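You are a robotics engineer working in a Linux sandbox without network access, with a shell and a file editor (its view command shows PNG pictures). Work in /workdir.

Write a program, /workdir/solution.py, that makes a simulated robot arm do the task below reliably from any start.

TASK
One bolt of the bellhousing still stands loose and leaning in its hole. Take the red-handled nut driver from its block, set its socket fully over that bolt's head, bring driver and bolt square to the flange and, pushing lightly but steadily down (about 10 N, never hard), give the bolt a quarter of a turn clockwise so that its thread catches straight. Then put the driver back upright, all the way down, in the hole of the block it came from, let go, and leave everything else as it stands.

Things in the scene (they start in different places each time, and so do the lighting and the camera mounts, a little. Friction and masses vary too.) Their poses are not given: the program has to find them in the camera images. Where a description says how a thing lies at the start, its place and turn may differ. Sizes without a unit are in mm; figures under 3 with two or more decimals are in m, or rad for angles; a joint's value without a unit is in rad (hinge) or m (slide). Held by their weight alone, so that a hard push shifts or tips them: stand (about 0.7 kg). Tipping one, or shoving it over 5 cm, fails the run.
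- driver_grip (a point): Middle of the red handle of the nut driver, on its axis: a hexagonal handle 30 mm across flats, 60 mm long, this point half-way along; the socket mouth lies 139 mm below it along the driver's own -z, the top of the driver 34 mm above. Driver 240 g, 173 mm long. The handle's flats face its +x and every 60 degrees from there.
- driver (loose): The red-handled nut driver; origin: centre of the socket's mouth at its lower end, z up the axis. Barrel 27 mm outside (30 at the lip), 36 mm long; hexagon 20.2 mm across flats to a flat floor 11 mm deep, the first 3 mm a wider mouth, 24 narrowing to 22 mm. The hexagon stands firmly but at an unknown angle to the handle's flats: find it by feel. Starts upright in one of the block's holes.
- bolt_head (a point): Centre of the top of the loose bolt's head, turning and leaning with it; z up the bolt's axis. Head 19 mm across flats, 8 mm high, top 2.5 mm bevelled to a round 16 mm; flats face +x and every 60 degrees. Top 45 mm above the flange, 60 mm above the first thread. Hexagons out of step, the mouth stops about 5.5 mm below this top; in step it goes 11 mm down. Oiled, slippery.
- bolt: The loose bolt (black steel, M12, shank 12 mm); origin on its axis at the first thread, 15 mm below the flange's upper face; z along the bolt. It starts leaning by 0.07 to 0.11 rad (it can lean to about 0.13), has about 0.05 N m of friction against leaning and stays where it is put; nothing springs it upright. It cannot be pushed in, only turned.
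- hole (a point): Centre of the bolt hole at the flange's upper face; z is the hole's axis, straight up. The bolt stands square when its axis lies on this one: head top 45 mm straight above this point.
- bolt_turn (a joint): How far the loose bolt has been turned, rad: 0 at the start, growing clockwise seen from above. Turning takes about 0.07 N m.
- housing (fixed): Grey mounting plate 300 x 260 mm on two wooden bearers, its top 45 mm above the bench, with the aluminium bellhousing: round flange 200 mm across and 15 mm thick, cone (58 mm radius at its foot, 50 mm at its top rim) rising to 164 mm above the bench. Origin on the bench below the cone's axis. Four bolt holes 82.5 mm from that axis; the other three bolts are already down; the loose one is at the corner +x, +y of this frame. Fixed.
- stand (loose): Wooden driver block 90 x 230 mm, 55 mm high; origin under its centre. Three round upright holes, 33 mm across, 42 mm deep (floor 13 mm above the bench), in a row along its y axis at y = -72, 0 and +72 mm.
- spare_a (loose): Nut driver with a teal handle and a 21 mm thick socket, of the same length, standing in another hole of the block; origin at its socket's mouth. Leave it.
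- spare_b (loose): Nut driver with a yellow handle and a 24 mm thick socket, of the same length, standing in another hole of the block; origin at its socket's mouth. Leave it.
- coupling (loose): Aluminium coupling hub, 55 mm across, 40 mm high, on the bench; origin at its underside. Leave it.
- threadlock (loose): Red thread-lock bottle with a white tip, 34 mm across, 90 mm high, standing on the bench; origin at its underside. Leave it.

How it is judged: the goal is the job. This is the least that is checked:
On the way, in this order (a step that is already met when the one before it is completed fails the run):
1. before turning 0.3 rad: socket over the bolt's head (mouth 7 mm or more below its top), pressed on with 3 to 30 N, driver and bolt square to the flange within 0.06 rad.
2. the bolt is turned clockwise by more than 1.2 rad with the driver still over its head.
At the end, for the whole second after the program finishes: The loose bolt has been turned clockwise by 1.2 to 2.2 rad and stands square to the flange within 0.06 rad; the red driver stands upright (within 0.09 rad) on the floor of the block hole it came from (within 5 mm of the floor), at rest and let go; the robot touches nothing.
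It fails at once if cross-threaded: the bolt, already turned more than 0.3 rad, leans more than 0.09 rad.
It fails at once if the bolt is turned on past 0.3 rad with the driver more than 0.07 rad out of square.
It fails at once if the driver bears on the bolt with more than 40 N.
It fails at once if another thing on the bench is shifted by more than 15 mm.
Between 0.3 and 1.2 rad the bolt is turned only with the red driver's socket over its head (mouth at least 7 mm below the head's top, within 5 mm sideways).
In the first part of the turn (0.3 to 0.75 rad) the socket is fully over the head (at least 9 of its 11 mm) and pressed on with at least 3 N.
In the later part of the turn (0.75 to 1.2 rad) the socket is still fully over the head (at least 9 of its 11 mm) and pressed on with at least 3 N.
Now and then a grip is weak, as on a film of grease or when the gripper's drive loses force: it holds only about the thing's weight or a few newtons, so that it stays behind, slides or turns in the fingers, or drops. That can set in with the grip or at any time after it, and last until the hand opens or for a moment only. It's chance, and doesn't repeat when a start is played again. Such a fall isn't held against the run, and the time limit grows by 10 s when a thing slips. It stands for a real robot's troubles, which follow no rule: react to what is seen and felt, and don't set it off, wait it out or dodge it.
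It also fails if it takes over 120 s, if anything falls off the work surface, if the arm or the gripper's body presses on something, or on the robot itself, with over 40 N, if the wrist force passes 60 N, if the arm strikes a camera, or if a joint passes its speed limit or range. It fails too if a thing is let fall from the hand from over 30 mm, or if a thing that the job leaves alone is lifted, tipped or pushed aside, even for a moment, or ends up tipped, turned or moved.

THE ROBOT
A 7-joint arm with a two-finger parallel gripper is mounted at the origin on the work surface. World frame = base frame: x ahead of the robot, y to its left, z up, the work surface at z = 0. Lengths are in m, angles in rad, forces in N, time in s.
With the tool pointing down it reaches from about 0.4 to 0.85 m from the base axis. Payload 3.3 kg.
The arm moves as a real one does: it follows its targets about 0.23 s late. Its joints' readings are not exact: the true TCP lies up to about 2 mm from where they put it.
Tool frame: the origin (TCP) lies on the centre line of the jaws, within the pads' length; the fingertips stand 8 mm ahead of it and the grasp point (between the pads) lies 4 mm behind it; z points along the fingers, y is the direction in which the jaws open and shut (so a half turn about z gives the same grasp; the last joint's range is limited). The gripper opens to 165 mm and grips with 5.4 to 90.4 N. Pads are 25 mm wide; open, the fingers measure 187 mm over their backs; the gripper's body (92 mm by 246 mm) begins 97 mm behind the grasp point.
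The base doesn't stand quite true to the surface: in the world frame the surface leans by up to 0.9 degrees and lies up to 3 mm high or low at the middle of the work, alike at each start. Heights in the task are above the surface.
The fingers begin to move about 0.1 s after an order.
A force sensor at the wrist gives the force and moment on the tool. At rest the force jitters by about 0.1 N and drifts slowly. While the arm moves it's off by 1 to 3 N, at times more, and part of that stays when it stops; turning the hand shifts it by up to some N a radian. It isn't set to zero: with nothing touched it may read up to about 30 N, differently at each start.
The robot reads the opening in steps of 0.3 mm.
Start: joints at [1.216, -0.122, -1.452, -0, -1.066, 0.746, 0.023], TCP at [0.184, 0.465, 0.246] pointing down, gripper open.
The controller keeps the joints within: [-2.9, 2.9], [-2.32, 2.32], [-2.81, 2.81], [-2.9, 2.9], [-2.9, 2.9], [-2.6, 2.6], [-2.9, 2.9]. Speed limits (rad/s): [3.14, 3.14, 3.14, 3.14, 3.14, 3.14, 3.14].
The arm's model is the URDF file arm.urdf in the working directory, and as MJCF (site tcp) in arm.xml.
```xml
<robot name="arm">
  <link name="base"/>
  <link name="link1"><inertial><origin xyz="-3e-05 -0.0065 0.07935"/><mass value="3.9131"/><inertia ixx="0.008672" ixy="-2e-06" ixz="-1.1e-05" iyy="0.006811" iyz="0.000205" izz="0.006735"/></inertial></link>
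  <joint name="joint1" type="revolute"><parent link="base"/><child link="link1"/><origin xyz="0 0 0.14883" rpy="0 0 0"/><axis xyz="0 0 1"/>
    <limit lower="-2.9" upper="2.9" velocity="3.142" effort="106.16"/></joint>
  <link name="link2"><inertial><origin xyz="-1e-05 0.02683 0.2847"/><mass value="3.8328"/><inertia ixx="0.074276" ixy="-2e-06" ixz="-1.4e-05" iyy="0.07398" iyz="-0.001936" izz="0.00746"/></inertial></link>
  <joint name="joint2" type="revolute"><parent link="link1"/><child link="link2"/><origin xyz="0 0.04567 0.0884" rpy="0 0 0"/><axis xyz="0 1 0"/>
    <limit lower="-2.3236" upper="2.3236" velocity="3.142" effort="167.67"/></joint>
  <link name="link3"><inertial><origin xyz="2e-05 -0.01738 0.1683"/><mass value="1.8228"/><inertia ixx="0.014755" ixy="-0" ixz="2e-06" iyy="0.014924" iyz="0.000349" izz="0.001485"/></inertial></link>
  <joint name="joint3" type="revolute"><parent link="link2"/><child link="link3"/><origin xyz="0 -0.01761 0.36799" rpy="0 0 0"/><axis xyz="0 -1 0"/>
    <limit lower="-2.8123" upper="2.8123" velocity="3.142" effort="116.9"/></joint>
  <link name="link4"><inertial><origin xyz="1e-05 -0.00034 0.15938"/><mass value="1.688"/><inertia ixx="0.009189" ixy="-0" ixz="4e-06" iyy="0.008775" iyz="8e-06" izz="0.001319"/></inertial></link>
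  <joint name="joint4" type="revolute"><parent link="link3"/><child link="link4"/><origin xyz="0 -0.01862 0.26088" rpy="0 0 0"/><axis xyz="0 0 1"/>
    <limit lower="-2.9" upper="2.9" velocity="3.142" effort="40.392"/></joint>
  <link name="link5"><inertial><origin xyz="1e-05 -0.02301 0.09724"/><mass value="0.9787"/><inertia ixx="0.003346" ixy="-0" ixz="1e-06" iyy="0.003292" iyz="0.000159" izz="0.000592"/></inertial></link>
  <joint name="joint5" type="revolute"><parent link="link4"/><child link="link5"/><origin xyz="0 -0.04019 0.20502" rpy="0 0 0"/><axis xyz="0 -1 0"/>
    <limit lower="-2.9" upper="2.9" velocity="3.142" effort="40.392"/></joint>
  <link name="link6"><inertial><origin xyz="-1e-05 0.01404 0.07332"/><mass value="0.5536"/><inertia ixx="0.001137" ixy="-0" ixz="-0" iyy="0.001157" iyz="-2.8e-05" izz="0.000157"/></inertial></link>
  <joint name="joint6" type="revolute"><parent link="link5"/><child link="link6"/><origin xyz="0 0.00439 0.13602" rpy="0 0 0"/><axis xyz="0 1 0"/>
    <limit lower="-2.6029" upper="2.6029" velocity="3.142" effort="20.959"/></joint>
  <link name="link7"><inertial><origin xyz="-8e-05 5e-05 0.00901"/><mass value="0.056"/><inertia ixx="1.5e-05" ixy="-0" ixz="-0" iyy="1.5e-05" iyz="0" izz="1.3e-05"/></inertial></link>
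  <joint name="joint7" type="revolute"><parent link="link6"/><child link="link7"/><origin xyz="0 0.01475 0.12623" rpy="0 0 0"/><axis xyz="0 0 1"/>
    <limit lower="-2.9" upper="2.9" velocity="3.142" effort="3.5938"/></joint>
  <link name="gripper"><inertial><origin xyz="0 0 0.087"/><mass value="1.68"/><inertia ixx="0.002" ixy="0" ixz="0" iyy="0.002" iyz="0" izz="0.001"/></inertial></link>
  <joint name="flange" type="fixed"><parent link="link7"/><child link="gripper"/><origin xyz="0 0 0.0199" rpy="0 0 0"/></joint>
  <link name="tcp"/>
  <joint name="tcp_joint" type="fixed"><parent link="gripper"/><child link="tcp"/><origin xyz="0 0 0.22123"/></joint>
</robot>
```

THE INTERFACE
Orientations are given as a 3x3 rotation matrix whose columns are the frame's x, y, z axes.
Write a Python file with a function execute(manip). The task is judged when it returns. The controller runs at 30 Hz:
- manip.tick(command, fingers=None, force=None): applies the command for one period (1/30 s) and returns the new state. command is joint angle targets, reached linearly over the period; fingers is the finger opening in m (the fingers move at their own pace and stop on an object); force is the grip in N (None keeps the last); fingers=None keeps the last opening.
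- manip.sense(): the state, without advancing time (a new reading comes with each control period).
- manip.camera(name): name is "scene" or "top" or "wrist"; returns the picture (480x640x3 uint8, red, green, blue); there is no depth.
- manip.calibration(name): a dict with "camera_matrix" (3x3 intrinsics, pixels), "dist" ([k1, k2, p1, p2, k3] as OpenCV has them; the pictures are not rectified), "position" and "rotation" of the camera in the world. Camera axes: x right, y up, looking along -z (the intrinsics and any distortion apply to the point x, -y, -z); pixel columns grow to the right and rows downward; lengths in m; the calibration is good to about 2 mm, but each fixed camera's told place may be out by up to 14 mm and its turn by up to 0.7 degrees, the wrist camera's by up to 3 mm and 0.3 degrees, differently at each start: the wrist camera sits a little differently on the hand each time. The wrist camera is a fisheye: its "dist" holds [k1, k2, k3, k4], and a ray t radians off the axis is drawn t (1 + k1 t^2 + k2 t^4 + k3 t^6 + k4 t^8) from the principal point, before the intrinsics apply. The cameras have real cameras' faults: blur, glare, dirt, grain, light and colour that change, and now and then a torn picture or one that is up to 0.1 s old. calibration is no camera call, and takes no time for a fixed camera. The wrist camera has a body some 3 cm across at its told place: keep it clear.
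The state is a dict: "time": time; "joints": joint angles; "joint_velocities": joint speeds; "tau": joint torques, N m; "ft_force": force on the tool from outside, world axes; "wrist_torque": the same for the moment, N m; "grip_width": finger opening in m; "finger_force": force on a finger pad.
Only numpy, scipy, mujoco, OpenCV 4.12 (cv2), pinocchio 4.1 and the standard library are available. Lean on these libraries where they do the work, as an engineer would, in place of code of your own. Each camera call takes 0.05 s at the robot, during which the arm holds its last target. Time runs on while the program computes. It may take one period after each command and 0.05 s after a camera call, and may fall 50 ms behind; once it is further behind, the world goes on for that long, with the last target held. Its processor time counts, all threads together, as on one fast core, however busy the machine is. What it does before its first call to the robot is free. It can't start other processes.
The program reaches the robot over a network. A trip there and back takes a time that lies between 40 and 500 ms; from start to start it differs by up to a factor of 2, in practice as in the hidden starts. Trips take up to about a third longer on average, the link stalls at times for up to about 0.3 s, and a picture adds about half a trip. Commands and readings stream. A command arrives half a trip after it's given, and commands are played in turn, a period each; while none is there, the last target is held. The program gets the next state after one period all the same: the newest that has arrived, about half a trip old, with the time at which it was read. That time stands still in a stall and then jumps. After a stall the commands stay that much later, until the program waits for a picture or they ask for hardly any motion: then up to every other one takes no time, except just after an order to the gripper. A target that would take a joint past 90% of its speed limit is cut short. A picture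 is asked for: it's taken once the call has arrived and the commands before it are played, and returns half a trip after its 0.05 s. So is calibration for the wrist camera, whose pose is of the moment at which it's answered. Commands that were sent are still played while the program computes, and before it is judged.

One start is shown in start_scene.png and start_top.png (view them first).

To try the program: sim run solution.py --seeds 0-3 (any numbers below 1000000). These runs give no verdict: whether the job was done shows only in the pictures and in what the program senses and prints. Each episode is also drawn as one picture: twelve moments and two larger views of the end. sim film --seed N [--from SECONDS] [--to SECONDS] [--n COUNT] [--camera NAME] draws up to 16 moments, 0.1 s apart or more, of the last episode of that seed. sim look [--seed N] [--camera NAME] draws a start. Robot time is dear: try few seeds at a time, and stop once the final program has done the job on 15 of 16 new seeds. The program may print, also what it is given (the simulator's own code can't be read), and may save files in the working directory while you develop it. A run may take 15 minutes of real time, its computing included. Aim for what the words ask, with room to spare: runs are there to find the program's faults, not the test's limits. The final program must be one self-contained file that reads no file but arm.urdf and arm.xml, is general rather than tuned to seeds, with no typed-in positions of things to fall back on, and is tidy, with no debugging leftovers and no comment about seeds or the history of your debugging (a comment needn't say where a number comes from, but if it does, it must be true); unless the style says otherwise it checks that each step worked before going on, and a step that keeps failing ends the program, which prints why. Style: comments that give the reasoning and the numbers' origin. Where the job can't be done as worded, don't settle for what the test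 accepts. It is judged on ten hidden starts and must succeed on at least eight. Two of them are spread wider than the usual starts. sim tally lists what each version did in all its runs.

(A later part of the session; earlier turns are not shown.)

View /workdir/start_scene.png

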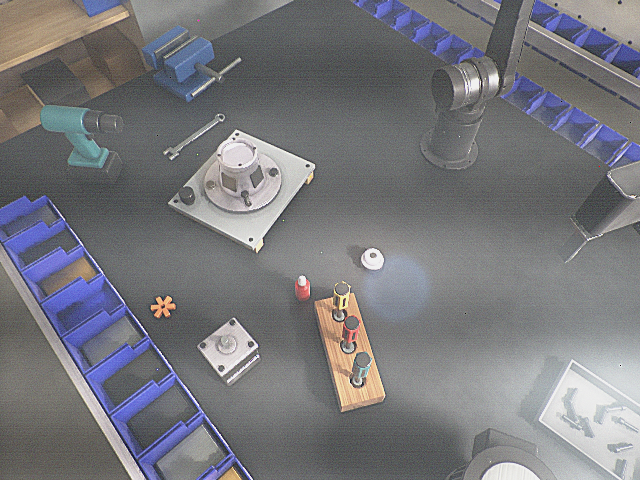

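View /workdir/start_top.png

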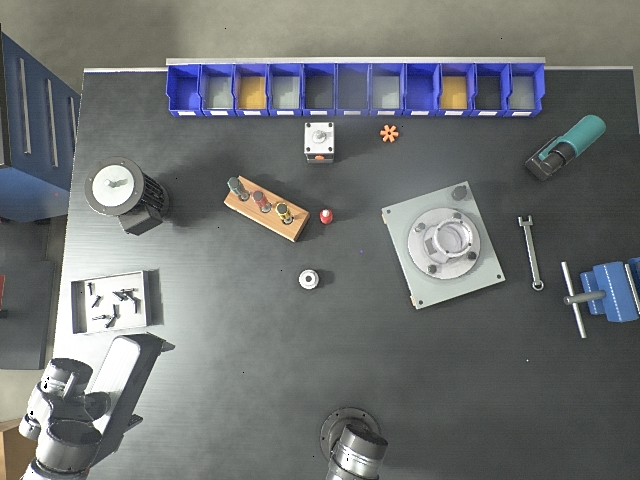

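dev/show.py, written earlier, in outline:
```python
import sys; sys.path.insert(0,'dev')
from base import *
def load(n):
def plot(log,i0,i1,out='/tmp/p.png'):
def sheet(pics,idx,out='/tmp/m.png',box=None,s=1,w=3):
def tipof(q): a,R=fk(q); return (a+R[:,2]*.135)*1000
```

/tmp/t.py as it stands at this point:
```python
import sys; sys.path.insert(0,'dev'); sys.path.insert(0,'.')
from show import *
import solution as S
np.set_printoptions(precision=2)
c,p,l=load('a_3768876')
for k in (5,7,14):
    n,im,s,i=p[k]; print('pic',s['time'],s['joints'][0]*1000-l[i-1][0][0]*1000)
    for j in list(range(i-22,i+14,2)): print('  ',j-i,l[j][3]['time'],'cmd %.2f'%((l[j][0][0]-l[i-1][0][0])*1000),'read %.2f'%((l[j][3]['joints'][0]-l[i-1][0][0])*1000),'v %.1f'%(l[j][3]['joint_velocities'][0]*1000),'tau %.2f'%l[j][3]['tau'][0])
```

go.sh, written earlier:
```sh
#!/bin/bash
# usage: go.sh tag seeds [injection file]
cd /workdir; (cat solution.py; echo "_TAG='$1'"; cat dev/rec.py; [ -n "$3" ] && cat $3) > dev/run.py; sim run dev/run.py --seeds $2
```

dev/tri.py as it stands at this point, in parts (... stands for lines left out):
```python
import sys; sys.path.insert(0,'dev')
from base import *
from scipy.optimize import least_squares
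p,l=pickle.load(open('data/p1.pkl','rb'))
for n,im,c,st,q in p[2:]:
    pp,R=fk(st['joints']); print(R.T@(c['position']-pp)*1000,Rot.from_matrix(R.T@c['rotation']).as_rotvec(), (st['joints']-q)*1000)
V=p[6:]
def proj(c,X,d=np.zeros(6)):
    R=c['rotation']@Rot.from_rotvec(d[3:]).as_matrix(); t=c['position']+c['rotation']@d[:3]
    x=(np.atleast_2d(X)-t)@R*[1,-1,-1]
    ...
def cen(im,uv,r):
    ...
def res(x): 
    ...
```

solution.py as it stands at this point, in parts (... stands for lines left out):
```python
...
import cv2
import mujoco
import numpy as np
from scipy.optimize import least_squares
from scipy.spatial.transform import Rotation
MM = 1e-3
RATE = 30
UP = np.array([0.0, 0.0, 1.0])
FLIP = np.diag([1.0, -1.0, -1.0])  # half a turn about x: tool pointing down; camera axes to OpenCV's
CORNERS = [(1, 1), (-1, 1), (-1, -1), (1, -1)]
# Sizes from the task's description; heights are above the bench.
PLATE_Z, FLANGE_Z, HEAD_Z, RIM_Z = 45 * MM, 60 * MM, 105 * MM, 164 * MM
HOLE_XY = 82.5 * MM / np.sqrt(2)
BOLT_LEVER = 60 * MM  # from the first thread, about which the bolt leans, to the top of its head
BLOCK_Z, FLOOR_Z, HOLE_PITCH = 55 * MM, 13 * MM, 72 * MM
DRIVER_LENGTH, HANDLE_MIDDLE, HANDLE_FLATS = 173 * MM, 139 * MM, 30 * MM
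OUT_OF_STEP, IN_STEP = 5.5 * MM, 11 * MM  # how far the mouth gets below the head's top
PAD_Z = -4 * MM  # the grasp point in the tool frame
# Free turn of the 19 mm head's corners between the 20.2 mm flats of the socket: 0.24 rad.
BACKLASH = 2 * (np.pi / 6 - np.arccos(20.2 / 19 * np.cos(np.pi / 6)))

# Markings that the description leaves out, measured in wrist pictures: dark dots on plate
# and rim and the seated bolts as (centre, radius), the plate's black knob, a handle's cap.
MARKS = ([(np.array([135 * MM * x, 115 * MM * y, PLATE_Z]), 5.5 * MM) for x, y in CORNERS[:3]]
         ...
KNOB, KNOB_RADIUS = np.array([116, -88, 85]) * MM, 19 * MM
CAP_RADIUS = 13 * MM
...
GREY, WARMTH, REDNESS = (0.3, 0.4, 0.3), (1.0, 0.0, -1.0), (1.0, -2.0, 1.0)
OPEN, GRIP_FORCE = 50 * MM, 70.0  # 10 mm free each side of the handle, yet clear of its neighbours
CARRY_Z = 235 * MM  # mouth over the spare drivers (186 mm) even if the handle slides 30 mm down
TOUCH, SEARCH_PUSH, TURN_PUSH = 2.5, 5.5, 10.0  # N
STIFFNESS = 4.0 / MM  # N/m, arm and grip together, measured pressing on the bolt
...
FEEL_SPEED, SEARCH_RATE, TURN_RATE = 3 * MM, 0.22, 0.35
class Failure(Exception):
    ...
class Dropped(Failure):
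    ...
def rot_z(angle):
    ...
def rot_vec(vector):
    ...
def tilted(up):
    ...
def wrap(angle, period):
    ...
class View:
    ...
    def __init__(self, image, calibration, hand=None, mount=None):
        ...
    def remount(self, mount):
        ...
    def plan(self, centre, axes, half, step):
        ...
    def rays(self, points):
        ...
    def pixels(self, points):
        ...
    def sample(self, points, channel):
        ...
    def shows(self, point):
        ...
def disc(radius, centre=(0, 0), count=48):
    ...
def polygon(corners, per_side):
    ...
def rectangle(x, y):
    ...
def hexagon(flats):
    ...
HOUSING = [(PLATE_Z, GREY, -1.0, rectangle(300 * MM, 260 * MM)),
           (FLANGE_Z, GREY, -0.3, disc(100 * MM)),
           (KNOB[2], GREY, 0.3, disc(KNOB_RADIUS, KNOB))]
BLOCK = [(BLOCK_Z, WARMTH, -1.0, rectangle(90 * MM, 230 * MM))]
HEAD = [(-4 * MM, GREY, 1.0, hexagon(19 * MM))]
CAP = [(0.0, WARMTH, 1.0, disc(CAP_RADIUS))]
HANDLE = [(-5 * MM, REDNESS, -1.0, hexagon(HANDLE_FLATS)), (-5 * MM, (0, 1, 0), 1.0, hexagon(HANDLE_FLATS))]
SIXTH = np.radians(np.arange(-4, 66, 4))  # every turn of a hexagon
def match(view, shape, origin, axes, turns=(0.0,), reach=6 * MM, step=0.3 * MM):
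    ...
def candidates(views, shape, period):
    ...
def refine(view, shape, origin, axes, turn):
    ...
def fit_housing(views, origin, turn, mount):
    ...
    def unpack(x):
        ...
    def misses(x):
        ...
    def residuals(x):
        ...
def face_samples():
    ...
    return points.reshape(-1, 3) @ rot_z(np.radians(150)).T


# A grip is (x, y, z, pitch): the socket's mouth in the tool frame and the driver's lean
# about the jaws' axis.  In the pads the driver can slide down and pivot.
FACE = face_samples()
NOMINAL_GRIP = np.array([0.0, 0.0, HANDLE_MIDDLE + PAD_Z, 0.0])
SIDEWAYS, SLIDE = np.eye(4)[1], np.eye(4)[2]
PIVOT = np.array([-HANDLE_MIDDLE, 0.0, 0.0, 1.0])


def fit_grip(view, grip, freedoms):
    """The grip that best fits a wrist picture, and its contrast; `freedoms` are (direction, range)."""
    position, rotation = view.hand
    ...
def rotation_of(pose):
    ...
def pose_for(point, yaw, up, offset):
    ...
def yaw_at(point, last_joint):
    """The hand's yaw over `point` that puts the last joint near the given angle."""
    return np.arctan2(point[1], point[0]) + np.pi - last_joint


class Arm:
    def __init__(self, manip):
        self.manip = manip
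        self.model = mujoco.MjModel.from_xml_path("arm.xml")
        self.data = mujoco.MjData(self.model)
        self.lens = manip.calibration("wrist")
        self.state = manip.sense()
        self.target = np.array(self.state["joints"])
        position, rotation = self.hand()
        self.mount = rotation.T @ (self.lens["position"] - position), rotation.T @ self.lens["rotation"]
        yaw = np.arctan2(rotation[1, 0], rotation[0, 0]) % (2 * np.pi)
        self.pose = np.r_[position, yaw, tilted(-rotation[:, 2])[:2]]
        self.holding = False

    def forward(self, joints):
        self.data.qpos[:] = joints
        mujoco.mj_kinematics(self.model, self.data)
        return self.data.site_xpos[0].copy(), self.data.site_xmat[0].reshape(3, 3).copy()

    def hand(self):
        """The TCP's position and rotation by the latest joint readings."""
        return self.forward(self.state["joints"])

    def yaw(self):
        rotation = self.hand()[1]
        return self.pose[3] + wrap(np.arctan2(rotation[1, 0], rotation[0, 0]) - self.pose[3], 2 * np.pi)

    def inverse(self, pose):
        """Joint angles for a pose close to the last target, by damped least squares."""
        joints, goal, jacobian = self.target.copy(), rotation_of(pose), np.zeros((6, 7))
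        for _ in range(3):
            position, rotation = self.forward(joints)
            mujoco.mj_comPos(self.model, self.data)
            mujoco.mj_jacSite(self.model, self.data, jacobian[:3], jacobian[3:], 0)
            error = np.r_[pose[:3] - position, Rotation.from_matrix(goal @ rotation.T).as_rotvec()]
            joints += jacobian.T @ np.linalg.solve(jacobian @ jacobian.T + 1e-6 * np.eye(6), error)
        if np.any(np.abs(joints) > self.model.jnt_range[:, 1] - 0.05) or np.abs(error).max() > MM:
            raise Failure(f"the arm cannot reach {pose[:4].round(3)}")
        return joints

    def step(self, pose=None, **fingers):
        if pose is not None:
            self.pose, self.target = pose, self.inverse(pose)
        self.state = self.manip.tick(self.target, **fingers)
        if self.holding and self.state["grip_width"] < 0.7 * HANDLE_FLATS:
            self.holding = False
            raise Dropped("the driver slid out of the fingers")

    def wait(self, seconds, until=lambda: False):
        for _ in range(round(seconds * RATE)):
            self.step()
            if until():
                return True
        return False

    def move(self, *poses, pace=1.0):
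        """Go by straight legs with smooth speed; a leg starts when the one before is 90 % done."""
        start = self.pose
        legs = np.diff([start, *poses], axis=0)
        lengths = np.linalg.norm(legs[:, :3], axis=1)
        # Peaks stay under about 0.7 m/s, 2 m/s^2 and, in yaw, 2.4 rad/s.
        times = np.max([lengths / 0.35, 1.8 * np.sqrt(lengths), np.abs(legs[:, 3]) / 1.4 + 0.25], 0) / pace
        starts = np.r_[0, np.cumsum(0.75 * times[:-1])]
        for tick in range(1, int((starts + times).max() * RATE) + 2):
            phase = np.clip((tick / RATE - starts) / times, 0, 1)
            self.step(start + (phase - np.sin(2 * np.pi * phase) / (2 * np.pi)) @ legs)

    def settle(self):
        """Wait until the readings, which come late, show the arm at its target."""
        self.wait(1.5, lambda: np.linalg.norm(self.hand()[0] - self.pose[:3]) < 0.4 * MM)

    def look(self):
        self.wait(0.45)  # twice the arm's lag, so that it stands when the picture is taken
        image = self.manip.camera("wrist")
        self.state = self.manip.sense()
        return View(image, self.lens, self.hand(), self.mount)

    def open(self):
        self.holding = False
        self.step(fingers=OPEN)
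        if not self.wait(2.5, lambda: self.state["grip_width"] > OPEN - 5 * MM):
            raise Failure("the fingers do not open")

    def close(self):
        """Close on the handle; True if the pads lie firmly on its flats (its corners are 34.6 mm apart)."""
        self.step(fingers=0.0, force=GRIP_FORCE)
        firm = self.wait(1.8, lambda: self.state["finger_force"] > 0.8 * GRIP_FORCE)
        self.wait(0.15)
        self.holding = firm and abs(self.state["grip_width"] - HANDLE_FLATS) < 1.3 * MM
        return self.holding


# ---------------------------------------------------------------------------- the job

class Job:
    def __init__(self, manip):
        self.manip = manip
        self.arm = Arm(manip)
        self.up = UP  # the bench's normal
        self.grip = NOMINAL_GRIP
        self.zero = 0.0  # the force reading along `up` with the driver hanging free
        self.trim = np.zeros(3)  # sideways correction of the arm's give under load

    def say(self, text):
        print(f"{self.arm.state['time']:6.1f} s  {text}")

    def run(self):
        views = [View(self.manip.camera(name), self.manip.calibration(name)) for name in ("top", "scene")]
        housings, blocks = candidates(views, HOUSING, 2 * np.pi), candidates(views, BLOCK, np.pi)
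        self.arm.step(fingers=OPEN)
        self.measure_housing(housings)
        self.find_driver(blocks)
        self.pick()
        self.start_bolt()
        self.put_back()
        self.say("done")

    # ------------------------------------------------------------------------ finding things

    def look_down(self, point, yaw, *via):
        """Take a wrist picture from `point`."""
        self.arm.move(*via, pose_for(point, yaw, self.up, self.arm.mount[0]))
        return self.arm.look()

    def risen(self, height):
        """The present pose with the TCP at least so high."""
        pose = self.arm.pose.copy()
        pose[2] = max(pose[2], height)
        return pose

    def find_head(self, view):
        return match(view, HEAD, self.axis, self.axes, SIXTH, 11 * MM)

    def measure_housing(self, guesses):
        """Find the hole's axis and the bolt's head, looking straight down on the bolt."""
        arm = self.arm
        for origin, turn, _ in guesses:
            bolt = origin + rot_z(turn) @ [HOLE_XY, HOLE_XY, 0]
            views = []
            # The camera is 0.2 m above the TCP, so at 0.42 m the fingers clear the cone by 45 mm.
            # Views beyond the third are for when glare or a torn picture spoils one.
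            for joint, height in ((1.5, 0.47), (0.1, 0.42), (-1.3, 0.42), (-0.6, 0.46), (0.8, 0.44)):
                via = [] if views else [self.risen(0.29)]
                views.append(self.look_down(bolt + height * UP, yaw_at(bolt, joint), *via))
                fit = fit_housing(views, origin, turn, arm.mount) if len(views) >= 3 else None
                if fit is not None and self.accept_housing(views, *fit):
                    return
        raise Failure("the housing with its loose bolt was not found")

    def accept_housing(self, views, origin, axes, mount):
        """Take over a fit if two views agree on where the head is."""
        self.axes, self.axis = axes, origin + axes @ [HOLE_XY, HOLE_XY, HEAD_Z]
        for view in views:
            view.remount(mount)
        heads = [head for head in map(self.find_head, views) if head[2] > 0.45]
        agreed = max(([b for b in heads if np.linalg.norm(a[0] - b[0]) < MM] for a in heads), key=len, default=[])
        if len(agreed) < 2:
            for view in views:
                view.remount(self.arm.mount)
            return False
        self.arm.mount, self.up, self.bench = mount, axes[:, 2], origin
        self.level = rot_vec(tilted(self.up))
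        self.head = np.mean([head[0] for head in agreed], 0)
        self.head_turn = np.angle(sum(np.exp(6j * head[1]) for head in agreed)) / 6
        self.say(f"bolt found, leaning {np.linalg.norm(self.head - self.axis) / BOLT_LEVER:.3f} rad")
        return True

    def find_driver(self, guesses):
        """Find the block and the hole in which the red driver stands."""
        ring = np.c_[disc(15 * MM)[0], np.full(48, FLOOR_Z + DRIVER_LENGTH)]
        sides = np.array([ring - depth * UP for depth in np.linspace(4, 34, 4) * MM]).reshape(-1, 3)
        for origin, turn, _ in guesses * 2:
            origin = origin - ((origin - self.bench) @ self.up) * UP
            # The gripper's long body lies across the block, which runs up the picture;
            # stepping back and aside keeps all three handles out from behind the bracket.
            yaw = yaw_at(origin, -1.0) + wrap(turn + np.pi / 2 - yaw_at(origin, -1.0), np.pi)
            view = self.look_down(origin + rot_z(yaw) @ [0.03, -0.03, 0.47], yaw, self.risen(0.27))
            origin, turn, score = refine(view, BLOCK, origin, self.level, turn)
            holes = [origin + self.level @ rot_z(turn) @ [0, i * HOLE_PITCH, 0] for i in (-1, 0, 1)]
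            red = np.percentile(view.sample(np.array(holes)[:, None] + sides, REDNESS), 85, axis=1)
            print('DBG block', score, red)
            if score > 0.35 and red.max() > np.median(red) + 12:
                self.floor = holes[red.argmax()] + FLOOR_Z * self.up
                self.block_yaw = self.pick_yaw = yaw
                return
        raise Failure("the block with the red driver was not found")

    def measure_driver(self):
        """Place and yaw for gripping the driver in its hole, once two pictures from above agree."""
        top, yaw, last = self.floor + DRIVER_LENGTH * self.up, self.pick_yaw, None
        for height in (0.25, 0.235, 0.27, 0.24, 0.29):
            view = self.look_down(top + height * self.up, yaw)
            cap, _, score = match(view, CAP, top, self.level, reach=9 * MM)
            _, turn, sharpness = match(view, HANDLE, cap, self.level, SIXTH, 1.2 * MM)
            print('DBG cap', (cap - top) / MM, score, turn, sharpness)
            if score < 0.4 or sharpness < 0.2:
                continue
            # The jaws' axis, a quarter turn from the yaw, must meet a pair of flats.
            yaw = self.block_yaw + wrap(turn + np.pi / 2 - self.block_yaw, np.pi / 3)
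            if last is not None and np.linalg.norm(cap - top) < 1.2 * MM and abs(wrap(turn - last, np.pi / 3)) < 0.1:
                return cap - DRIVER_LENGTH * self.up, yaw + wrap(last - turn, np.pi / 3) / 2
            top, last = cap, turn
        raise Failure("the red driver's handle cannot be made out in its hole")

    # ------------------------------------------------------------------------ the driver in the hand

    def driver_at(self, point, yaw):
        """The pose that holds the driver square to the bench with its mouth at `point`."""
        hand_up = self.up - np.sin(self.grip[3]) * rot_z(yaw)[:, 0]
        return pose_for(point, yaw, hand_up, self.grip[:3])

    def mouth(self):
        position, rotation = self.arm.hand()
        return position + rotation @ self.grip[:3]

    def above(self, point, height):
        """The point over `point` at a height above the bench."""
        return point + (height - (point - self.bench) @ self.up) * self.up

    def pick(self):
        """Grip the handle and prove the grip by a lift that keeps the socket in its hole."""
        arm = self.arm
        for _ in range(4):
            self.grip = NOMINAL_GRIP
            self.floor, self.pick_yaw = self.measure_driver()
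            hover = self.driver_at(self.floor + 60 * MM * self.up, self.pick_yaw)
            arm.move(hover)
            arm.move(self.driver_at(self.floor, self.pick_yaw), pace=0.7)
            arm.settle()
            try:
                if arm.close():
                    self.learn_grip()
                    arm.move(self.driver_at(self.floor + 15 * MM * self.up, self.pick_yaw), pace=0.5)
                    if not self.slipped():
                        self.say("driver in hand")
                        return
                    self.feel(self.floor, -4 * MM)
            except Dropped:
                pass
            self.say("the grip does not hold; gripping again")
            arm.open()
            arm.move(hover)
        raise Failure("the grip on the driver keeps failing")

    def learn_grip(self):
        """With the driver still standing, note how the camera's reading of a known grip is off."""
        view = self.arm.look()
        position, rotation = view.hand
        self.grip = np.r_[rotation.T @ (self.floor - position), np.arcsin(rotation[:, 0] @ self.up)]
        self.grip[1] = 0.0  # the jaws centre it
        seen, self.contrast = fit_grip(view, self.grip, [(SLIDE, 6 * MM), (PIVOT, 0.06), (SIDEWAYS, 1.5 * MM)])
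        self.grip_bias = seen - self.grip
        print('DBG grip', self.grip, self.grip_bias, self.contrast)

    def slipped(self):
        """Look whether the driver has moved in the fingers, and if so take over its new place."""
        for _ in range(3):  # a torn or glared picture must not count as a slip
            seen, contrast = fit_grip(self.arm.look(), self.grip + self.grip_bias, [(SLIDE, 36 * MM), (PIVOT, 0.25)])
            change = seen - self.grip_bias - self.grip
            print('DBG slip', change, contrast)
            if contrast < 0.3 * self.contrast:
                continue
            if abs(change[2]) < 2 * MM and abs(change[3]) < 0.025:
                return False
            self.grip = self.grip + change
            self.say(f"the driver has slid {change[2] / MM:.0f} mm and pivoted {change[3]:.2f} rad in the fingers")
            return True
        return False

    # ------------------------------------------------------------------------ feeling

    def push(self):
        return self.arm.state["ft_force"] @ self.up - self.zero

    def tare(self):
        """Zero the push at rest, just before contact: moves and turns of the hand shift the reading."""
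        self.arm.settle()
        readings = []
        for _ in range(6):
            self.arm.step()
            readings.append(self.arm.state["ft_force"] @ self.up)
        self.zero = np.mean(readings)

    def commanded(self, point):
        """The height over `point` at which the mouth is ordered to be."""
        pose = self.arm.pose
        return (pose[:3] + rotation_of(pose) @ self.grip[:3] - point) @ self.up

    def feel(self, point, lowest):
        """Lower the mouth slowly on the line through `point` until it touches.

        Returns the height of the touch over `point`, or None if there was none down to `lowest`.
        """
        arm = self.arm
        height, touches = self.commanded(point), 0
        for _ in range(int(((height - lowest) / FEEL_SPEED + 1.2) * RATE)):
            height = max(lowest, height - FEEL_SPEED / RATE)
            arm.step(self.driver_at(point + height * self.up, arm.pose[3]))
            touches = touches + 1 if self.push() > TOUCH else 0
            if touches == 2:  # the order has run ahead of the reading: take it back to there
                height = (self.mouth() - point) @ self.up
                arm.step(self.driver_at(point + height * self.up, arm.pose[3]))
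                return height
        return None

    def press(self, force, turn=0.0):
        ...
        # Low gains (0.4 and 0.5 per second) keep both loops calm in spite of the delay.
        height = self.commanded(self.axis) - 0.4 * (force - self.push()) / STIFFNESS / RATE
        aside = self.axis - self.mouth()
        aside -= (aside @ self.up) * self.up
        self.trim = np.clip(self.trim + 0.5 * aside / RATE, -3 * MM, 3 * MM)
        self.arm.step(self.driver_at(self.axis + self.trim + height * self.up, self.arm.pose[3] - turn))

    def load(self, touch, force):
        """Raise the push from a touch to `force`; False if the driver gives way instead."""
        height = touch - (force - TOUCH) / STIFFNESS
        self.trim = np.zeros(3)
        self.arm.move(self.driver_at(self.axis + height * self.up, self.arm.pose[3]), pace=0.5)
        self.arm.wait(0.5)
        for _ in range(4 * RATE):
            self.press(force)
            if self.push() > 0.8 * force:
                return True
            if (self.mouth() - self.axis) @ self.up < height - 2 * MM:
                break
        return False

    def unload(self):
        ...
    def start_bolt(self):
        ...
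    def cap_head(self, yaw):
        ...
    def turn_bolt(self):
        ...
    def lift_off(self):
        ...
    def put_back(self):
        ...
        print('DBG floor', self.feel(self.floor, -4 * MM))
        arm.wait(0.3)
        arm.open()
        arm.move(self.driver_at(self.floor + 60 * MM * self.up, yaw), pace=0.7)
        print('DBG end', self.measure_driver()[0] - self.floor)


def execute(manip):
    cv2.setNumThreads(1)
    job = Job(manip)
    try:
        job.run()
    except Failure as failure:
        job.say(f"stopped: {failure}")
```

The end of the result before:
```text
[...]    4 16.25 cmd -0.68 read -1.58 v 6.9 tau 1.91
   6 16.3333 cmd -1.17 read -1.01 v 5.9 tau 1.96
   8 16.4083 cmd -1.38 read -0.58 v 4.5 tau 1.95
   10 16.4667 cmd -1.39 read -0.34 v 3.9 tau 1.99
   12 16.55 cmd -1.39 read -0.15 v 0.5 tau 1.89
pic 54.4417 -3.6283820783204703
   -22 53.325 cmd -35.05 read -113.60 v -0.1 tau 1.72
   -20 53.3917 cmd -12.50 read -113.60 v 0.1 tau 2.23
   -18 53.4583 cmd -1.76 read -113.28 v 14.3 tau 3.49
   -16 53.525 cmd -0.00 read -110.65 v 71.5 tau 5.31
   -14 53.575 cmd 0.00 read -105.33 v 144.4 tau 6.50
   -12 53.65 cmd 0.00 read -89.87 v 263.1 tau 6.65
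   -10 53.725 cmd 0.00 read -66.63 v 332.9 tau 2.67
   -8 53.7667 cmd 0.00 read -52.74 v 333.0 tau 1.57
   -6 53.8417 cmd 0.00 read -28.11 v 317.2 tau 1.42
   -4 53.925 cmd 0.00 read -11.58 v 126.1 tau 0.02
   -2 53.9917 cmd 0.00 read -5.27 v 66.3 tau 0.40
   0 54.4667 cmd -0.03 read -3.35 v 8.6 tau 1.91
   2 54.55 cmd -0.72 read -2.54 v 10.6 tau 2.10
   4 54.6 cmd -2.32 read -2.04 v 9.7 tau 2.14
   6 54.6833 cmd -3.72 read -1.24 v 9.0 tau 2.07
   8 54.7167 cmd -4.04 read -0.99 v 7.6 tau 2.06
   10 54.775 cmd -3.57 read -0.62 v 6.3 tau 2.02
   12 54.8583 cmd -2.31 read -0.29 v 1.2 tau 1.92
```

```bash
cd /workdir; cat > dev/replay.py <<'E'
import sys; sys.path.insert(0,'dev'); sys.path.insert(0,'.')
from show import *
import solution as S
class FakeArm: pass
def setup(name):
    c,p,l=load(name); cal,st=c['wrist']; P,R=fk(st['joints']); mount=R.T@(cal['position']-P),R.T@cal['rotation']
    V=[S.View(im,cal,fk(s['joints']),mount) if n=='wrist' else S.View(im,c[n][0]) for n,im,s,i in p]
    h=S.candidates(V[:2],S.HOUSING,2*np.pi)[0]
    fit=S.fit_housing(V[2:5],h[0],h[1],mount)
    for v in V[2:]: v.remount(fit[2])
    return c,p,l,V,fit,mount
def markshift(v,o,A):
    d=[]
    for m,r in S.MARKS:
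        if v.shows(o+A@m):
            x,_,s=S.match(v,[(0,S.GREY,1,S.disc(r))],o+A@m,A)
            if s>.45: d.append(x-o-A@m)
    return (np.median(d,0)*1000 if d else None),len(d)
E
cat > /tmp/t.py <<'E'
import sys; sys.path.insert(0,'dev')
from replay import *
np.set_printoptions(precision=2)
for name in ('a_3768876','a_3889713','e1_3583743'):
  try: c,p,l,V,(o,A,m),m0=setup(name)
  except Exception as e: continue
  print(name,o,A[:,2]*1000,(m[0]-m0[0])*1000)
  for k in range(2,len(p)):
    n,im,s,i=p[k]; v=V[k]; e=(s['joints']-l[i-1][0])*1000
    if np.linalg.norm(v.position[:2]-o[:2])<.2: print(k,s['time'],e,'marks',*markshift(v,o,A))
    elif v.position[2]>.4 and v.position[2]<.5:
        x,_,sc=S.match(v,S.CAP,np.r_[v.position[:2],.186],np.eye(3)); print(k,s['time'],e,'cap',x*1000,sc)
E
python3 /tmp/t.py
```

```text
a_3768876 [ 0.57 -0.22  0.  ] [  2.86   6.38 999.98] [-2.73  0.96  0.52]
2 5.8333 [-0.   -0.22 -0.12  0.06 -0.19 -0.07  0.1 ] marks [-0.16  0.05  0.  ] 8
3 7.9417 [0.15 0.5  0.62 0.07 0.39 0.84 0.04] marks [ 0.01 -0.06  0.  ] 6
4 10.1667 [ 0.15 -0.19 -0.32  0.06 -0.24 -0.55  0.11] marks [-0.07 -0.05  0.  ] 2
5 13.1333 [-4.05 -0.14 -0.1  -0.59 -0.22  0.01 -0.02] cap [611.71 297.9  186.  ] 0.09258735
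6 14.5083 [ 0.22 -0.27  0.17 -0.01 -0.03 -0.12  0.28] cap [635.23 250.74 186.  ] 0.6698165
7 16.0333 [-2.71  0.7   0.26  0.63  0.51  0.82 -0.57] cap [636.41 249.66 186.  ] 0.6956685
8 17.3667 [ 0.33  0.11 -0.37  0.12 -0.02 -0.07  0.01] cap [635.87 250.86 186.  ] 0.660324
9 18.7 [-0.38  0.12  0.32 -0.24 -0.05  0.11  0.02] cap [635.59 251.19 186.  ] 0.69453037
12 27.5917 [-0.71 -0.15  0.8  -0.14  0.19  0.2   0.15] marks [-0.37  0.15  0.  ] 1
13 52.05 [ 0.02 -0.09 -0.02  0.08  0.03 -0.25  0.  ] marks [ 0.1  -0.19 -0.  ] 6
14 54.4417 [-3.63  0.27  0.12 -0.71  0.06  0.35  1.08] marks [-0.73 -2.27  0.01] 8
15 58.3167 [-0.75 -0.1   1.39  0.28  0.07  1.47 -0.09] cap [683.74 323.39 186.  ] 0.20249395
16 69.1167 [ 0.4   0.69  0.24 -0.06  0.18  0.24  0.02] cap [635.44 251.24 186.  ] 0.68354523
17 70.325 [-0.64 -0.06  0.24  0.03 -0.18  0.12 -0.07] cap [635.83 251.35 186.  ] 0.6811117
a_3889713 [ 0.5 -0.3  0. ] [  1.45   6.6  999.98] [-0.06  0.18  0.81]
2 5.8833 [ 0.21 -0.19 -0.11  0.03 -0.18 -0.06  0.11] marks [ 0.02 -0.2   0.  ] 8
3 8.0333 [ 0.05  0.29  0.41  0.04  0.3   0.64 -0.11] marks [ 0.05 -0.14  0.  ] 8
4 10.1667 [ 0.18 -0.32 -0.44  0.24 -0.3  -0.75  0.26] marks [-0.    0.13 -0.  ] 5
5 13.4833 [-0.81 -0.26 -0.19 -0.21 -0.28  0.1  -0.2 ] cap [429.98 371.63 186.  ] 0.0018210672
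6 14.8 [-0.07 -0.72  0.03 -0.42 -0.23 -0.44  0.03] cap [459.82 417.3  186.  ] 0.7099216
7 16.0583 [ 0.13  0.11  0.58  0.05 -0.04  0.77 -0.24] cap [460.32 417.06 186.  ] 0.7200047
10 25.3 [-0.48 -0.11  0.55 -0.08 -0.1   0.14  0.18] marks [ 0.38 -0.29  0.  ] 2
11 50.1917 [ 0.01  0.13  0.01  0.11  0.1  -0.09 -0.  ] marks [-0.44 -0.1   0.  ] 7
12 52.5583 [-3.99  0.05 -0.1  -0.12 -0.15  0.15 -0.39] marks [-0.12 -1.    0.01] 7
13 56.7583 [-0.06 -0.33  0.53  0.44 -0.08  2.66 -0.42] cap [488.56 488.46 186.  ] 0.08094627
14 67.7917 [ 0.14  0.4   0.11 -0.23  0.09  0.11  0.21] cap [459.96 416.64 186.  ] 0.70934284
15 69.0 [ 0.01 -0.06  0.16 -0.04 -0.11  0.07  0.02] cap [460.33 416.94 186.  ] 0.7004721
e1_3583743 [ 0.62 -0.21  0.  ] [  5.2    5.43 999.97] [-1.09 -1.87  0.67]
2 7.5833 [ 0.07  0.17  0.29  0.03  0.24  0.5  -0.14] marks [-0.01  0.02  0.  ] 7
3 9.6583 [ 0.14 -0.2  -0.31  0.13 -0.23 -0.57  0.1 ] marks [-0.    0.03  0.  ] 3
4 13.3083 [-3.29 -0.05 -0.05  0.04 -0.1  -0.01 -0.03] cap [565.07 397.44 186.  ] 0.18593398
5 14.6333 [ 0.15  0.59  0.47 -0.12  0.01  0.59  0.1 ] cap [572.01 395.31 186.  ] 0.7463087
8 21.05 [-0.06 -0.01 -0.11  0.04 -0.02  0.04 -0.03] cap [606.67 460.19 186.  ] 0.06087424
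10 26.3833 [-0.01 -0.21  0.59  0.13 -0.08  0.14  0.02] marks [-0.62 -0.   -0.  ] 3
11 37.3583 [-0.06  0.02  0.39 -0.04  0.64 -0.37  0.42] marks [-0.79  0.02  0.  ] 2
12 41.05 [-2.65  2.54  1.79 -0.09  5.89  1.66 -0.23] marks [-0.53 -0.21  0.  ] 2
13 49.0083 [-0.03  0.04 -0.04  0.02 -0.01  0.    0.09] marks [0.01 0.23 0.  ] 5
14 50.5417 [ 0.06  0.6   0.14 -0.4   0.16  0.1  -0.01] marks [-0.19 -0.1   0.  ] 8
```

```bash
cd /workdir; python3 - <<'E'
s=open('solution.py').read()
def rep(a,b):
    global s
    assert s.count(a)==1,(s.count(a),a); s=s.replace(a,b)
def between(a,b,new):
    global s
    i=s.index(a); j=s.index(b,i); s=s[:i]+new+s[j:]
between('    def settle(self):','    def open(self):','''    def settle(self):
        """Wait until the readings, which come late, show the arm at rest on its target."""
        def still():
            return (np.abs(self.state["joints"] - self.target).max() < 0.001
                    and np.abs(self.state["joint_velocities"]).max() < 0.01)
        self.wait(0.2)
        self.wait(1.5, still)

    def glance(self):
        """A wrist picture at once: good for what is in the hand."""
        image = self.manip.camera("wrist")
        self.state = self.manip.sense()
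        return View(image, self.lens, self.hand(), self.mount)

    def look(self):
        """A wrist picture to measure with.

        After a move the joints bounce through some 0.003 rad of backlash (2 mm at the hand),
        so the picture only counts if the readings before and after it agree.
        """
        for _ in range(3):
            self.settle()
            before = np.array(self.state["joints"])
            view = self.glance()
            if np.abs(self.state["joints"] - before).max() < 0.0012:
                break
        return view

    def firm(self):
        """Whether the pads press on the handle's flats; across its corners it is 34.6 mm wide."""
        return (self.state["finger_force"] > 0.7 * GRIP_FORCE
                and abs(self.state["grip_width"] - HANDLE_FLATS) < 1.3 * MM)

''')
between('    def close(self):','\n\n# ------','''    def close(self):
        self.step(fingers=0.0, force=GRIP_FORCE)
        self.holding = self.wait(1.8, self.firm)
        return self.holding
''')
rep('''yaw = yaw_at(origin, -1.0) + wrap(turn + np.pi / 2 - yaw_at(origin, -1.0), np.pi)''','''yaw = yaw_at(origin, 0) + wrap(turn + np.pi / 2 - yaw_at(origin, 0), np.pi)''')
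rep('[0.03, -0.03, 0.47]','[0.06, -0.04, 0.47]')
rep('np.median(red) + 12','np.median(red) + 8')
rep('''        self.trim = np.zeros(3)  # sideways correction of the arm's give under load
''','''        self.trim = np.zeros(3)  # sideways correction of the arm's give under load
        self.turned = False
''')
rep('view = self.arm.look()\n        position','view = self.arm.glance()\n        position')
between('    def slipped(self):','    # ------------------------------------------------------------------------ feeling','''    def slipped(self):
        """Look whether the driver has moved in the fingers, and if so take over its new place."""
        def small(change):
            return abs(change[2]) < 2 * MM and abs(change[3]) < 0.025

        changes = []
        for _ in range(3):  # one torn or glared picture must not count as a slip
            view = self.arm.glance()
            seen, contrast = fit_grip(view, self.grip + self.grip_bias, [(SLIDE, 36 * MM), (PIVOT, 0.25)])
            print('DBG slip', seen - self.grip_bias - self.grip, contrast)
            if contrast > 0.15 * self.contrast:
                changes.append(seen - self.grip_bias - self.grip)
                if small(changes[-1]):
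                    return False
                if len(changes) > 1 and small(changes[-1] - changes[-2]):
                    break
        if len(changes) < 2:
            return False
        self.grip = self.grip + changes[-1]
        self.say(f"the driver has slid {changes[-1][2] / MM:.0f} mm and pivoted {changes[-1][3]:.2f} rad")
        return True

    def regrip(self):
        """Take a new grip on the driver while it stands on the bolt."""
        arm, yaw = self.arm, self.arm.pose[3]
        mouth = self.axis + self.height(self.axis) * self.up
        self.say("the grip gives way; gripping again on the bolt")
        self.unload()
        self.grip = NOMINAL_GRIP
        for _ in range(3):
            arm.open()
            arm.move(self.driver_at(mouth, yaw), pace=0.7)
            arm.settle()
            if arm.close():
                # Let go, the driver tips about its mouth to sit flat on the head.
                seen, contrast = fit_grip(arm.glance(), self.grip + self.grip_bias, [(TIP, 0.12)])
                print('DBG regrip', seen - self.grip_bias, contrast)
                if contrast > 0.15 * self.contrast:
                    self.grip = seen - self.grip_bias
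                arm.move(self.driver_at(mouth + MM * self.up, yaw), pace=0.4)
                return
        raise Failure("the grip on the driver keeps failing")

''')
rep('''SIDEWAYS, SLIDE = np.eye(4)[1], np.eye(4)[2]''','''SIDEWAYS, SLIDE, TIP = np.eye(4)[1:]''')
rep('''                    arm.move(self.driver_at(self.floor + 15 * MM * self.up, self.pick_yaw), pace=0.5)
                    if not self.slipped():''','''                    arm.move(self.driver_at(self.floor + 15 * MM * self.up, self.pick_yaw), pace=0.5)
                    arm.wait(0.3)
                    if not self.slipped() and arm.firm():''')
rep('''    def above(self''','''    def height(self, point):
        """The height of the mouth over `point` by the readings."""
        return (self.mouth() - point) @ self.up

    def above(self''')
rep("height = (self.mouth() - point) @ self.up","height = self.height(point)")
between('    def load(self','def execute(manip)','''    def load(self, force):
        """Raise the push from a touch to `force`; False if the driver gives way instead."""
        height = self.commanded(self.axis) - (force - TOUCH) / STIFFNESS
        self.trim = np.zeros(3)
        self.arm.move(self.driver_at(self.axis + height * self.up, self.arm.pose[3]), pace=0.6)
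        self.arm.wait(0.5)
        for _ in range(4 * RATE):
            self.press(force)
            if self.push() > 0.85 * force:
                return True
            if self.height(self.axis) < height - MM:
                break
        return False

    def unload(self):
        """Take push and twist off the bolt, leaving the socket where it is."""
        height = self.height(self.axis) + max(self.push(), 0) / STIFFNESS / 2
        self.arm.move(self.driver_at(self.axis + height * self.up, self.arm.pose[3] + BACKLASH / 3), pace=0.4)
        self.arm.wait(0.3)

    # ------------------------------------------------------------------------ the bolt

    def start_bolt(self):
        """Square and turn the bolt, and look at the result; a try that did nothing is repeated."""
        for _ in range(3):
            if self.cap_head() and not self.turned:
                self.turned = self.turn_bolt()
            self.lift_off()
            lean, excess = self.inspect()
            # The hexagon shows the turn only to a sixth of a circle: not turned reads as 0.52 rad off.
            self.turned = self.turned or abs(excess) < 0.25
            if self.turned and abs(excess) > 0.35:
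                raise Failure(f"the bolt's turn seems {excess:+.2f} rad off a quarter")
            if self.turned and lean < 0.04:
                self.say(f"bolt turned {np.pi / 2 + excess:.2f} rad, leaning {lean:.3f} rad")
                return
        raise Failure("the bolt does not stay square" if self.turned else "the socket does not take the bolt")

    def cap_head(self):
        """Set the mouth over the leaning head and carry the head onto the hole's axis."""
        arm = self.arm
        # The jaws' axis is laid along the lean, so that the pads' faces carry the side load.
        # Starting between -2.6 and 0 rad leaves the last joint room for the search and the turn.
        lean, middle = self.head - self.axis, yaw_at(self.axis, -1.3)
        yaw = middle + np.clip(wrap(np.arctan2(lean[1], lean[0]) + np.pi / 2 - middle, np.pi), -1.3, 1.3)
        self.carry(self.head, yaw)
        touch = self.feel(self.head, -IN_STEP - 3 * MM)
        print('DBG first touch', touch)
        if touch is not None and touch > -1.5 * MM:
            self.say("the socket has landed on top of the head")
            return False
        if touch is None:
            self.slipped()
        # Under load the leaning bolt resists with 3 N, which bends the arm by millimetres;
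        # unloaded it takes under 1 N.
        clear = (self.height(self.head) + 0.7 * MM) * self.up
        arm.move(self.driver_at(self.head + clear, yaw))
        arm.wait(0.3)
        arm.move(self.driver_at(self.axis + clear, yaw), pace=0.35)
        arm.settle()
        return True

    def turn_bolt(self):
        """Turn clockwise under load until the bolt has its quarter turn; True if the socket was seated.

        Whenever the push falls away the turning stops.  Either the hexagons have come into
        step, and the quarter turn is counted from there, or the grip has given way.
        """
        arm = self.arm
        goal = arm.pose[3] - np.pi / 2 - BACKLASH / 2  # in step from the start: half the play is left, on average
        level, gave_at = None, arm.pose[3]
        weak = abs(self.grip[2] - NOMINAL_GRIP[2]) > 6 * MM
        for _ in range(9):
            touched = self.feel(self.axis, -IN_STEP - 3 * MM) is not None
            moved = self.slipped()
            last, level = level, self.height(self.axis)
            print('DBG touch', level, touched, moved, weak, arm.firm())
            if last is not None and level < last - 3.5 * MM:
                goal = gave_at - np.pi / 2 - BACKLASH
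            if weak or moved or not touched or not arm.firm():
                self.regrip()
                weak = False
                continue
            seated = level < SEATED
            force, rate, least = (TURN_PUSH, TURN_RATE, 7.0) if seated else (SEARCH_PUSH, SEARCH_RATE, TOUCH)
            if not self.load(force):
                weak = True
                continue
            self.say("socket seated, turning" if seated else "feeling for the hexagon")
            rest = RATE  # periods for which the push stays on after the last order to turn
            while rest and self.push() > least and arm.firm():
                turn = min(rate / RATE, arm.pose[3] - goal)
                rest -= turn < 1e-6
                self.press(force, turn)
            if not rest:
                return seated
            gave_at, weak = arm.yaw(), seated
            if seated:  # call back the turn that is still on its way
                arm.step(self.driver_at(self.axis + self.commanded(self.axis) * self.up, gave_at))
        raise Failure("the push on the bolt cannot be kept up")

    def lift_off(self):
        """Prove the grip by a lift that keeps the socket on the head, then draw it off."""
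        arm = self.arm
        self.unload()
        for _ in range(4):
            level = self.height(self.axis)
            arm.move(self.driver_at(self.axis + (level + 5 * MM) * self.up, arm.pose[3]), pace=0.5)
            arm.wait(0.3)
            if not self.slipped() and arm.firm():
                arm.move(self.driver_at(self.axis + 8 * MM * self.up, arm.pose[3]), pace=0.6)
                return
            self.feel(self.axis, level - 3 * MM)
            self.regrip()
        raise Failure("the driver cannot be lifted off the bolt")

    def inspect(self):
        """The bolt's lean, and by how much its turn exceeds a quarter."""
        yaw = self.arm.pose[3]
        via = [self.driver_at(self.above(self.axis, CARRY_Z - 20 * MM), yaw)]
        for turn in (0.0, 0.7, 1.4):  # another yaw moves the glare
            camera = self.above(self.axis, CARRY_Z + 0.32)
            self.head, angle, score = self.find_head(self.look_down(camera, yaw + turn, *via))
            lean = np.linalg.norm(self.head - self.axis) / BOLT_LEVER
            excess = wrap(self.head_turn - angle - np.pi / 2, np.pi / 3)
            print('DBG after', (self.head - self.axis) / MM, excess, score)
            if score > 0.45 and (turn or (lean < 0.04 and abs(excess) < 0.25)):  # bad news is looked at twice
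                return lean, excess
            via = []
        raise Failure("the bolt's head cannot be made out")

    # ------------------------------------------------------------------------ back in the block

    def carry(self, point, yaw):
        """Bring the mouth to just over `point`, checking the grip from a height that allows for a slide."""
        arm = self.arm
        arm.move(self.driver_at(self.above(self.mouth(), CARRY_Z), arm.pose[3]),
                 self.driver_at(self.above(point, CARRY_Z), yaw),
                 self.driver_at(point + 40 * MM * self.up, yaw), pace=0.8)
        self.slipped()
        arm.move(self.driver_at(point + 2.5 * MM * self.up, yaw), pace=0.6)
        self.tare()

    def put_back(self):
        arm, yaw = self.arm, self.pick_yaw
        rim = self.above(self.floor, BLOCK_Z)
        self.carry(rim, yaw)
        # The lip has 1.5 mm of room all round, so tries 1.8 mm apart cannot miss the hole.
        for x, y in [(0, 0), *disc(1.8 * MM, count=6)[0], *disc(3.6 * MM, count=12)[0]]:
            aside = self.level @ [x, y, 0]
            arm.move(self.driver_at(rim + aside + self.commanded(rim) * self.up, yaw))
            touch = self.feel(rim + aside, -6 * MM)
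            print('DBG rim', touch)
            if touch is None:
                break
            arm.move(self.driver_at(rim + aside + (touch + 1.5 * MM) * self.up, yaw))
            arm.wait(0.3)
        else:
            raise Failure("the socket does not go into the block's hole")
        self.slipped()
        arm.move(self.driver_at(self.floor + aside + 4 * MM * self.up, yaw), pace=0.4)
        print('DBG floor', self.feel(self.floor + aside, -5 * MM))
        arm.wait(0.3)
        arm.open()
        arm.move(self.risen(arm.pose[2] + 60 * MM), pace=0.7)
        if not self.stands_at(self.floor):
            raise Dropped("the driver does not stand in its hole")

    def stands_at(self, mouth):
        """Whether the driver's cap is seen straight over this place."""
        top = mouth + DRIVER_LENGTH * self.up
        for height in (0.26, 0.29):
            cap, _, score = match(self.look_down(top + height * self.up, self.arm.pose[3]), CAP, top, self.level,
                                  reach=9 * MM)
            print('DBG stands', (cap - top) / MM, score)
            if score > 0.45:
                return True
        return False


''')
rep('''PAD_Z = -4''','''SEATED = MM - (OUT_OF_STEP + IN_STEP) / 2  # midway; a light touch is felt about 1 mm short of either
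PAD_Z = -4''')
open('solution.py','w').write(s)
E
cat > /tmp/t.py <<'E'
import sys; sys.path.insert(0,'dev')
from show import *
p,l=pickle.load(open('data/p1.pkl','rb'))
def ray(c,uv):
    x=cv2.fisheye.undistortPoints(np.array([[uv]],float),c['camera_matrix'],c['dist'])[0,0]; d=c['rotation']@[x[0],-x[1],-1]; return c['position'],d/np.linalg.norm(d)
def tri(R):
    A=sum(np.eye(3)-np.outer(d,d) for o,d in R); return np.linalg.solve(A,sum((np.eye(3)-np.outer(d,d))@o for o,d in R))
print('motor shaft tip',tri([ray(p[2][2],(40,65)),ray(p[5][2],(31,151))]))
E
python3 /tmp/t.py; time dev/go.sh b 9-12
```

```text
motor shaft tip [0.6595 0.6162 0.2396]
seed 9: ran (77.09 s, 1.21 s of it while the program computed)
  peaks (forces smoothed over 0.04 s; joint_speed as a share of its limit): {'wrist_N': 5.37, 'joint_speed': 0.7}
  printed:
      10.7 s  bolt found, leaning 0.096 rad
    DBG block 0.8481145 [-1.2589  9.6708 51.2289]
    DBG cap [-0.9296  1.0202 -0.0037] 0.7852929 -0.06981317007977318 0.5606053
    DBG cap [-0.0426 -0.1816  0.0013] 0.771988 -0.06981317007977318 0.5333474
    DBG grip [0.     0.     0.135  0.0001] [ 0.0006 -0.0004  0.0003 -0.0044] 14.977068
    DBG slip [ 0.0002  0.      0.     -0.0012] 15.02657
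      23.9 s  driver in hand
    DBG slip [-0.0039  0.     -0.0005  0.0277] 38.02571
    DBG slip [-0.0047  0.     -0.0005  0.0338] 40.30227
      27.5 s  the driver has slid -1 mm and pivoted 0.03 rad
    DBG first touch 0.001114156492082512
      30.1 s  the socket has landed on top of the head
    DBG slip [ 0.0008  0.      0.     -0.0061] 42.836777
    DBG after [ 4.6152 -4.2026  0.013 ] 0.49173986058362285 0.6744653
    DBG after [ 4.1824 -4.3699  0.0154] 0.5136449792663446 0.6348667
    DBG slip [-0.0002  0.      0.      0.0012] 36.916393
    DBG first touch 0.0011768968083903546
      42.2 s  the socket has landed on top of the head
    DBG slip [0.     0.     0.0002 0.    ] 41.205425
    DBG after [ 5.7379 -3.0664  0.0025] 0.5006140407664986 0.6252949
    DBG after [ 5.9272 -3.3523  0.0038] 0.4610826257820396 0.5598282
    DBG slip [ 0.0012  0.      0.     -0.0088] 43.609177
    DBG first touch -0.0033810010614189483
    DBG slip [ 0.0012  0.      0.     -0.0088] 23.87674
    DBG touch -0.004823854391195161 True False False True
    DBG slip [ 0.0012  0.      0.     -0.0088] 24.522497
    DBG touch -0.009763696406818428 True False True True
      64.7 s  the grip gives way; gripping again on the bolt
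      75.5 s  stopped: the grip on the driver keeps failing
    saved data/b_3779756.pkl
seed 10: ran (71.15 s, 1.33 s of it while the program computed)
  peaks (forces smoothed over 0.04 s; joint_speed as a share of its limit): {'wrist_N': 11.13, 'joint_speed': 0.72}
  printed:
      10.3 s  bolt found, leaning 0.083 rad
    DBG block 0.7851864 [-2.6763 60.0991  1.9195]
    DBG cap [-0.5666  1.1148 -0.0085] 0.79082143 0.19778713081024638 0.47753692
    DBG cap [ 0.0739  0.1742 -0.0015] 0.79604805 0.18478595391580513 0.4860403
    DBG grip [-0.0001  0.      0.135   0.0003] [-0.0027 -0.0002 -0.002   0.0196] 54.230415
    DBG slip [-0.0003  0.      0.      0.0024] 54.27443
      21.6 s  driver in hand
    DBG slip [ 0.0002  0.      0.0004 -0.0012] 24.179884
    DBG first touch -0.0071796044805852565
    DBG slip [-0.0003  0.      0.      0.0024] 21.790686
    DBG touch -0.006939541429776368 True False False True
      34.5 s  feeling for the hexagon
    DBG slip [-0.0002  0.      0.      0.0012] 20.4845
    DBG touch -0.011830052337094926 True False False True
      42.2 s  socket seated, turning
    DBG slip [-0.0003  0.      0.      0.0024] 30.06771
    DBG after [ 0.785   0.1791 -0.0025] -0.032955962086061 0.7770084
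      53.5 s  bolt turned 1.54 rad, leaning 0.013 rad
    DBG slip [ 0.001   0.     -0.0002 -0.0073] 51.660355
    DBG rim None
    DBG slip [ 0.0003  0.      0.     -0.0024] 54.707012
    DBG floor -2.843193512041702e-05
    DBG stands [ 0.3427 -0.1511  0.0008] 0.787374
      69.7 s  done
    saved data/b_3999574.pkl
seed 11: ran (65.68 s, 1.72 s of it while the program computed)
  peaks (forces smoothed over 0.04 s; joint_speed as a share of its limit): {'wrist_N': 9.68, 'joint_speed': 0.71}
  printed:
      10.9 s  bolt found, leaning 0.073 rad
    DBG block 0.7798718 [-0.3238 -6.6654 67.9328]
    DBG cap [-0.6704 -2.3936  0.0224] 0.73445404 0.5751021618262079 0.30625936
    DBG cap [ 0.0391 -0.3155  0.0027] 0.7249377 0.5803574525066668 0.3286797
    DBG grip [ 0.0001  0.      0.1351 -0.0001] [-0.0033  0.     -0.0008  0.024 ] 43.52017
    DBG slip [-0.0002  0.      0.0004  0.0012] 43.2251
      22.5 s  driver in hand
    DBG slip [ 0.0006  0.      0.0007 -0.004 ] 21.33875
    DBG first touch -0.01066210154361884
    DBG slip [ 0.0002  0.      0.     -0.0012] 20.86576
    DBG touch -0.011213110700927125 True False False True
      37.1 s  socket seated, turning
    DBG slip [ 0.0009  0.      0.     -0.0064] 23.573334
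    DBG after [ 0.5481  0.6034 -0.0063] -0.09793378580913237 0.7682992
      48.3 s  bolt turned 1.47 rad, leaning 0.014 rad
    DBG slip [-0.0002  0.      0.0004  0.0012] 45.314587
    DBG rim None
    DBG slip [-0.0002  0.      0.0004  0.0012] 42.464405
    DBG floor -3.6130616327892925e-05
    DBG stands [ 0.2669  0.1722 -0.002 ] 0.73420835
      64.3 s  done
    saved data/b_3651636.pkl
seed 12: ran (62.62 s, 1.7 s of it while the program computed)
  peaks (forces smoothed over 0.04 s; joint_speed as a share of its limit): {'wrist_N': 5.79, 'joint_speed': 0.71}
  printed:
      12.1 s  bolt found, leaning 0.103 rad
    DBG block 0.87507033 [-4.3539 57.4924 -1.4875]
    DBG cap [-0.3636  0.6146 -0.0023] 0.7488352 0.5300496279517163 0.49831116
    DBG cap [ 0.3349  0.131  -0.0016] 0.72313035 0.5398540575854376 0.49820018
    DBG grip [ 0.      0.      0.1351 -0.    ] [ 0.0017 -0.0003 -0.0004 -0.012 ] 51.240307
    DBG slip [-0.0002  0.      0.0002  0.0012] 50.66761
      24.4 s  driver in hand
    DBG slip [-0.0047  0.     -0.0011  0.0335] 43.15283
    DBG slip [-0.0047  0.     -0.0011  0.0335] 47.434364
      27.7 s  the driver has slid -1 mm and pivoted 0.03 rad
    DBG first touch 0.002069440198454561
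      29.9 s  the socket has landed on top of the head
    DBG slip [0. 0. 0. 0.] 47.845444
    DBG after [ 2.5854 -3.9137  0.0136] 0.46368574796801043 0.6826948
    DBG after [ 3.3927 -3.7597  0.0105] -0.43628241591624395 0.66093683
    DBG slip [ 0.0012  0.      0.0007 -0.0088] 55.735153
    DBG first touch 0.0021267804102398603
      41.6 s  the socket has landed on top of the head
    DBG slip [ 0.0021  0.      0.0004 -0.0149] 55.33522
    DBG after [ 4.0007 -5.6411  0.0188] 0.46439545959257067 0.65054286
    DBG after [ 4.0722 -5.0816  0.0156] 0.5141502423367607 0.65582716
    DBG slip [ 0.0014  0.      0.0004 -0.0101] 55.734207
    DBG first touch 0.0020594016315539265
      53.7 s  the socket has landed on top of the head
    DBG slip [ 0.0016  0.      0.0004 -0.0113] 58.621357
    DBG after [ 6.4327 -6.0178  0.0139] -0.43628241591624395 0.62489057
    DBG after [ 5.6274 -6.0176  0.0162] 0.46002873781130293 0.5980027
      61.1 s  stopped: the socket does not take the bolt
    saved data/b_3778793.pkl
seed 9 drawn, picture: /workdir/pics/film_10_9.png
seed 10 drawn, picture: /workdir/pics/film_10_10.png
seed 11 drawn, picture: /workdir/pics/film_10_11.png
seed 12 drawn, picture: /workdir/pics/film_10_12.png
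4 run

real	2m6.315s
user	0m0.043s
sys	0m0.011s
```

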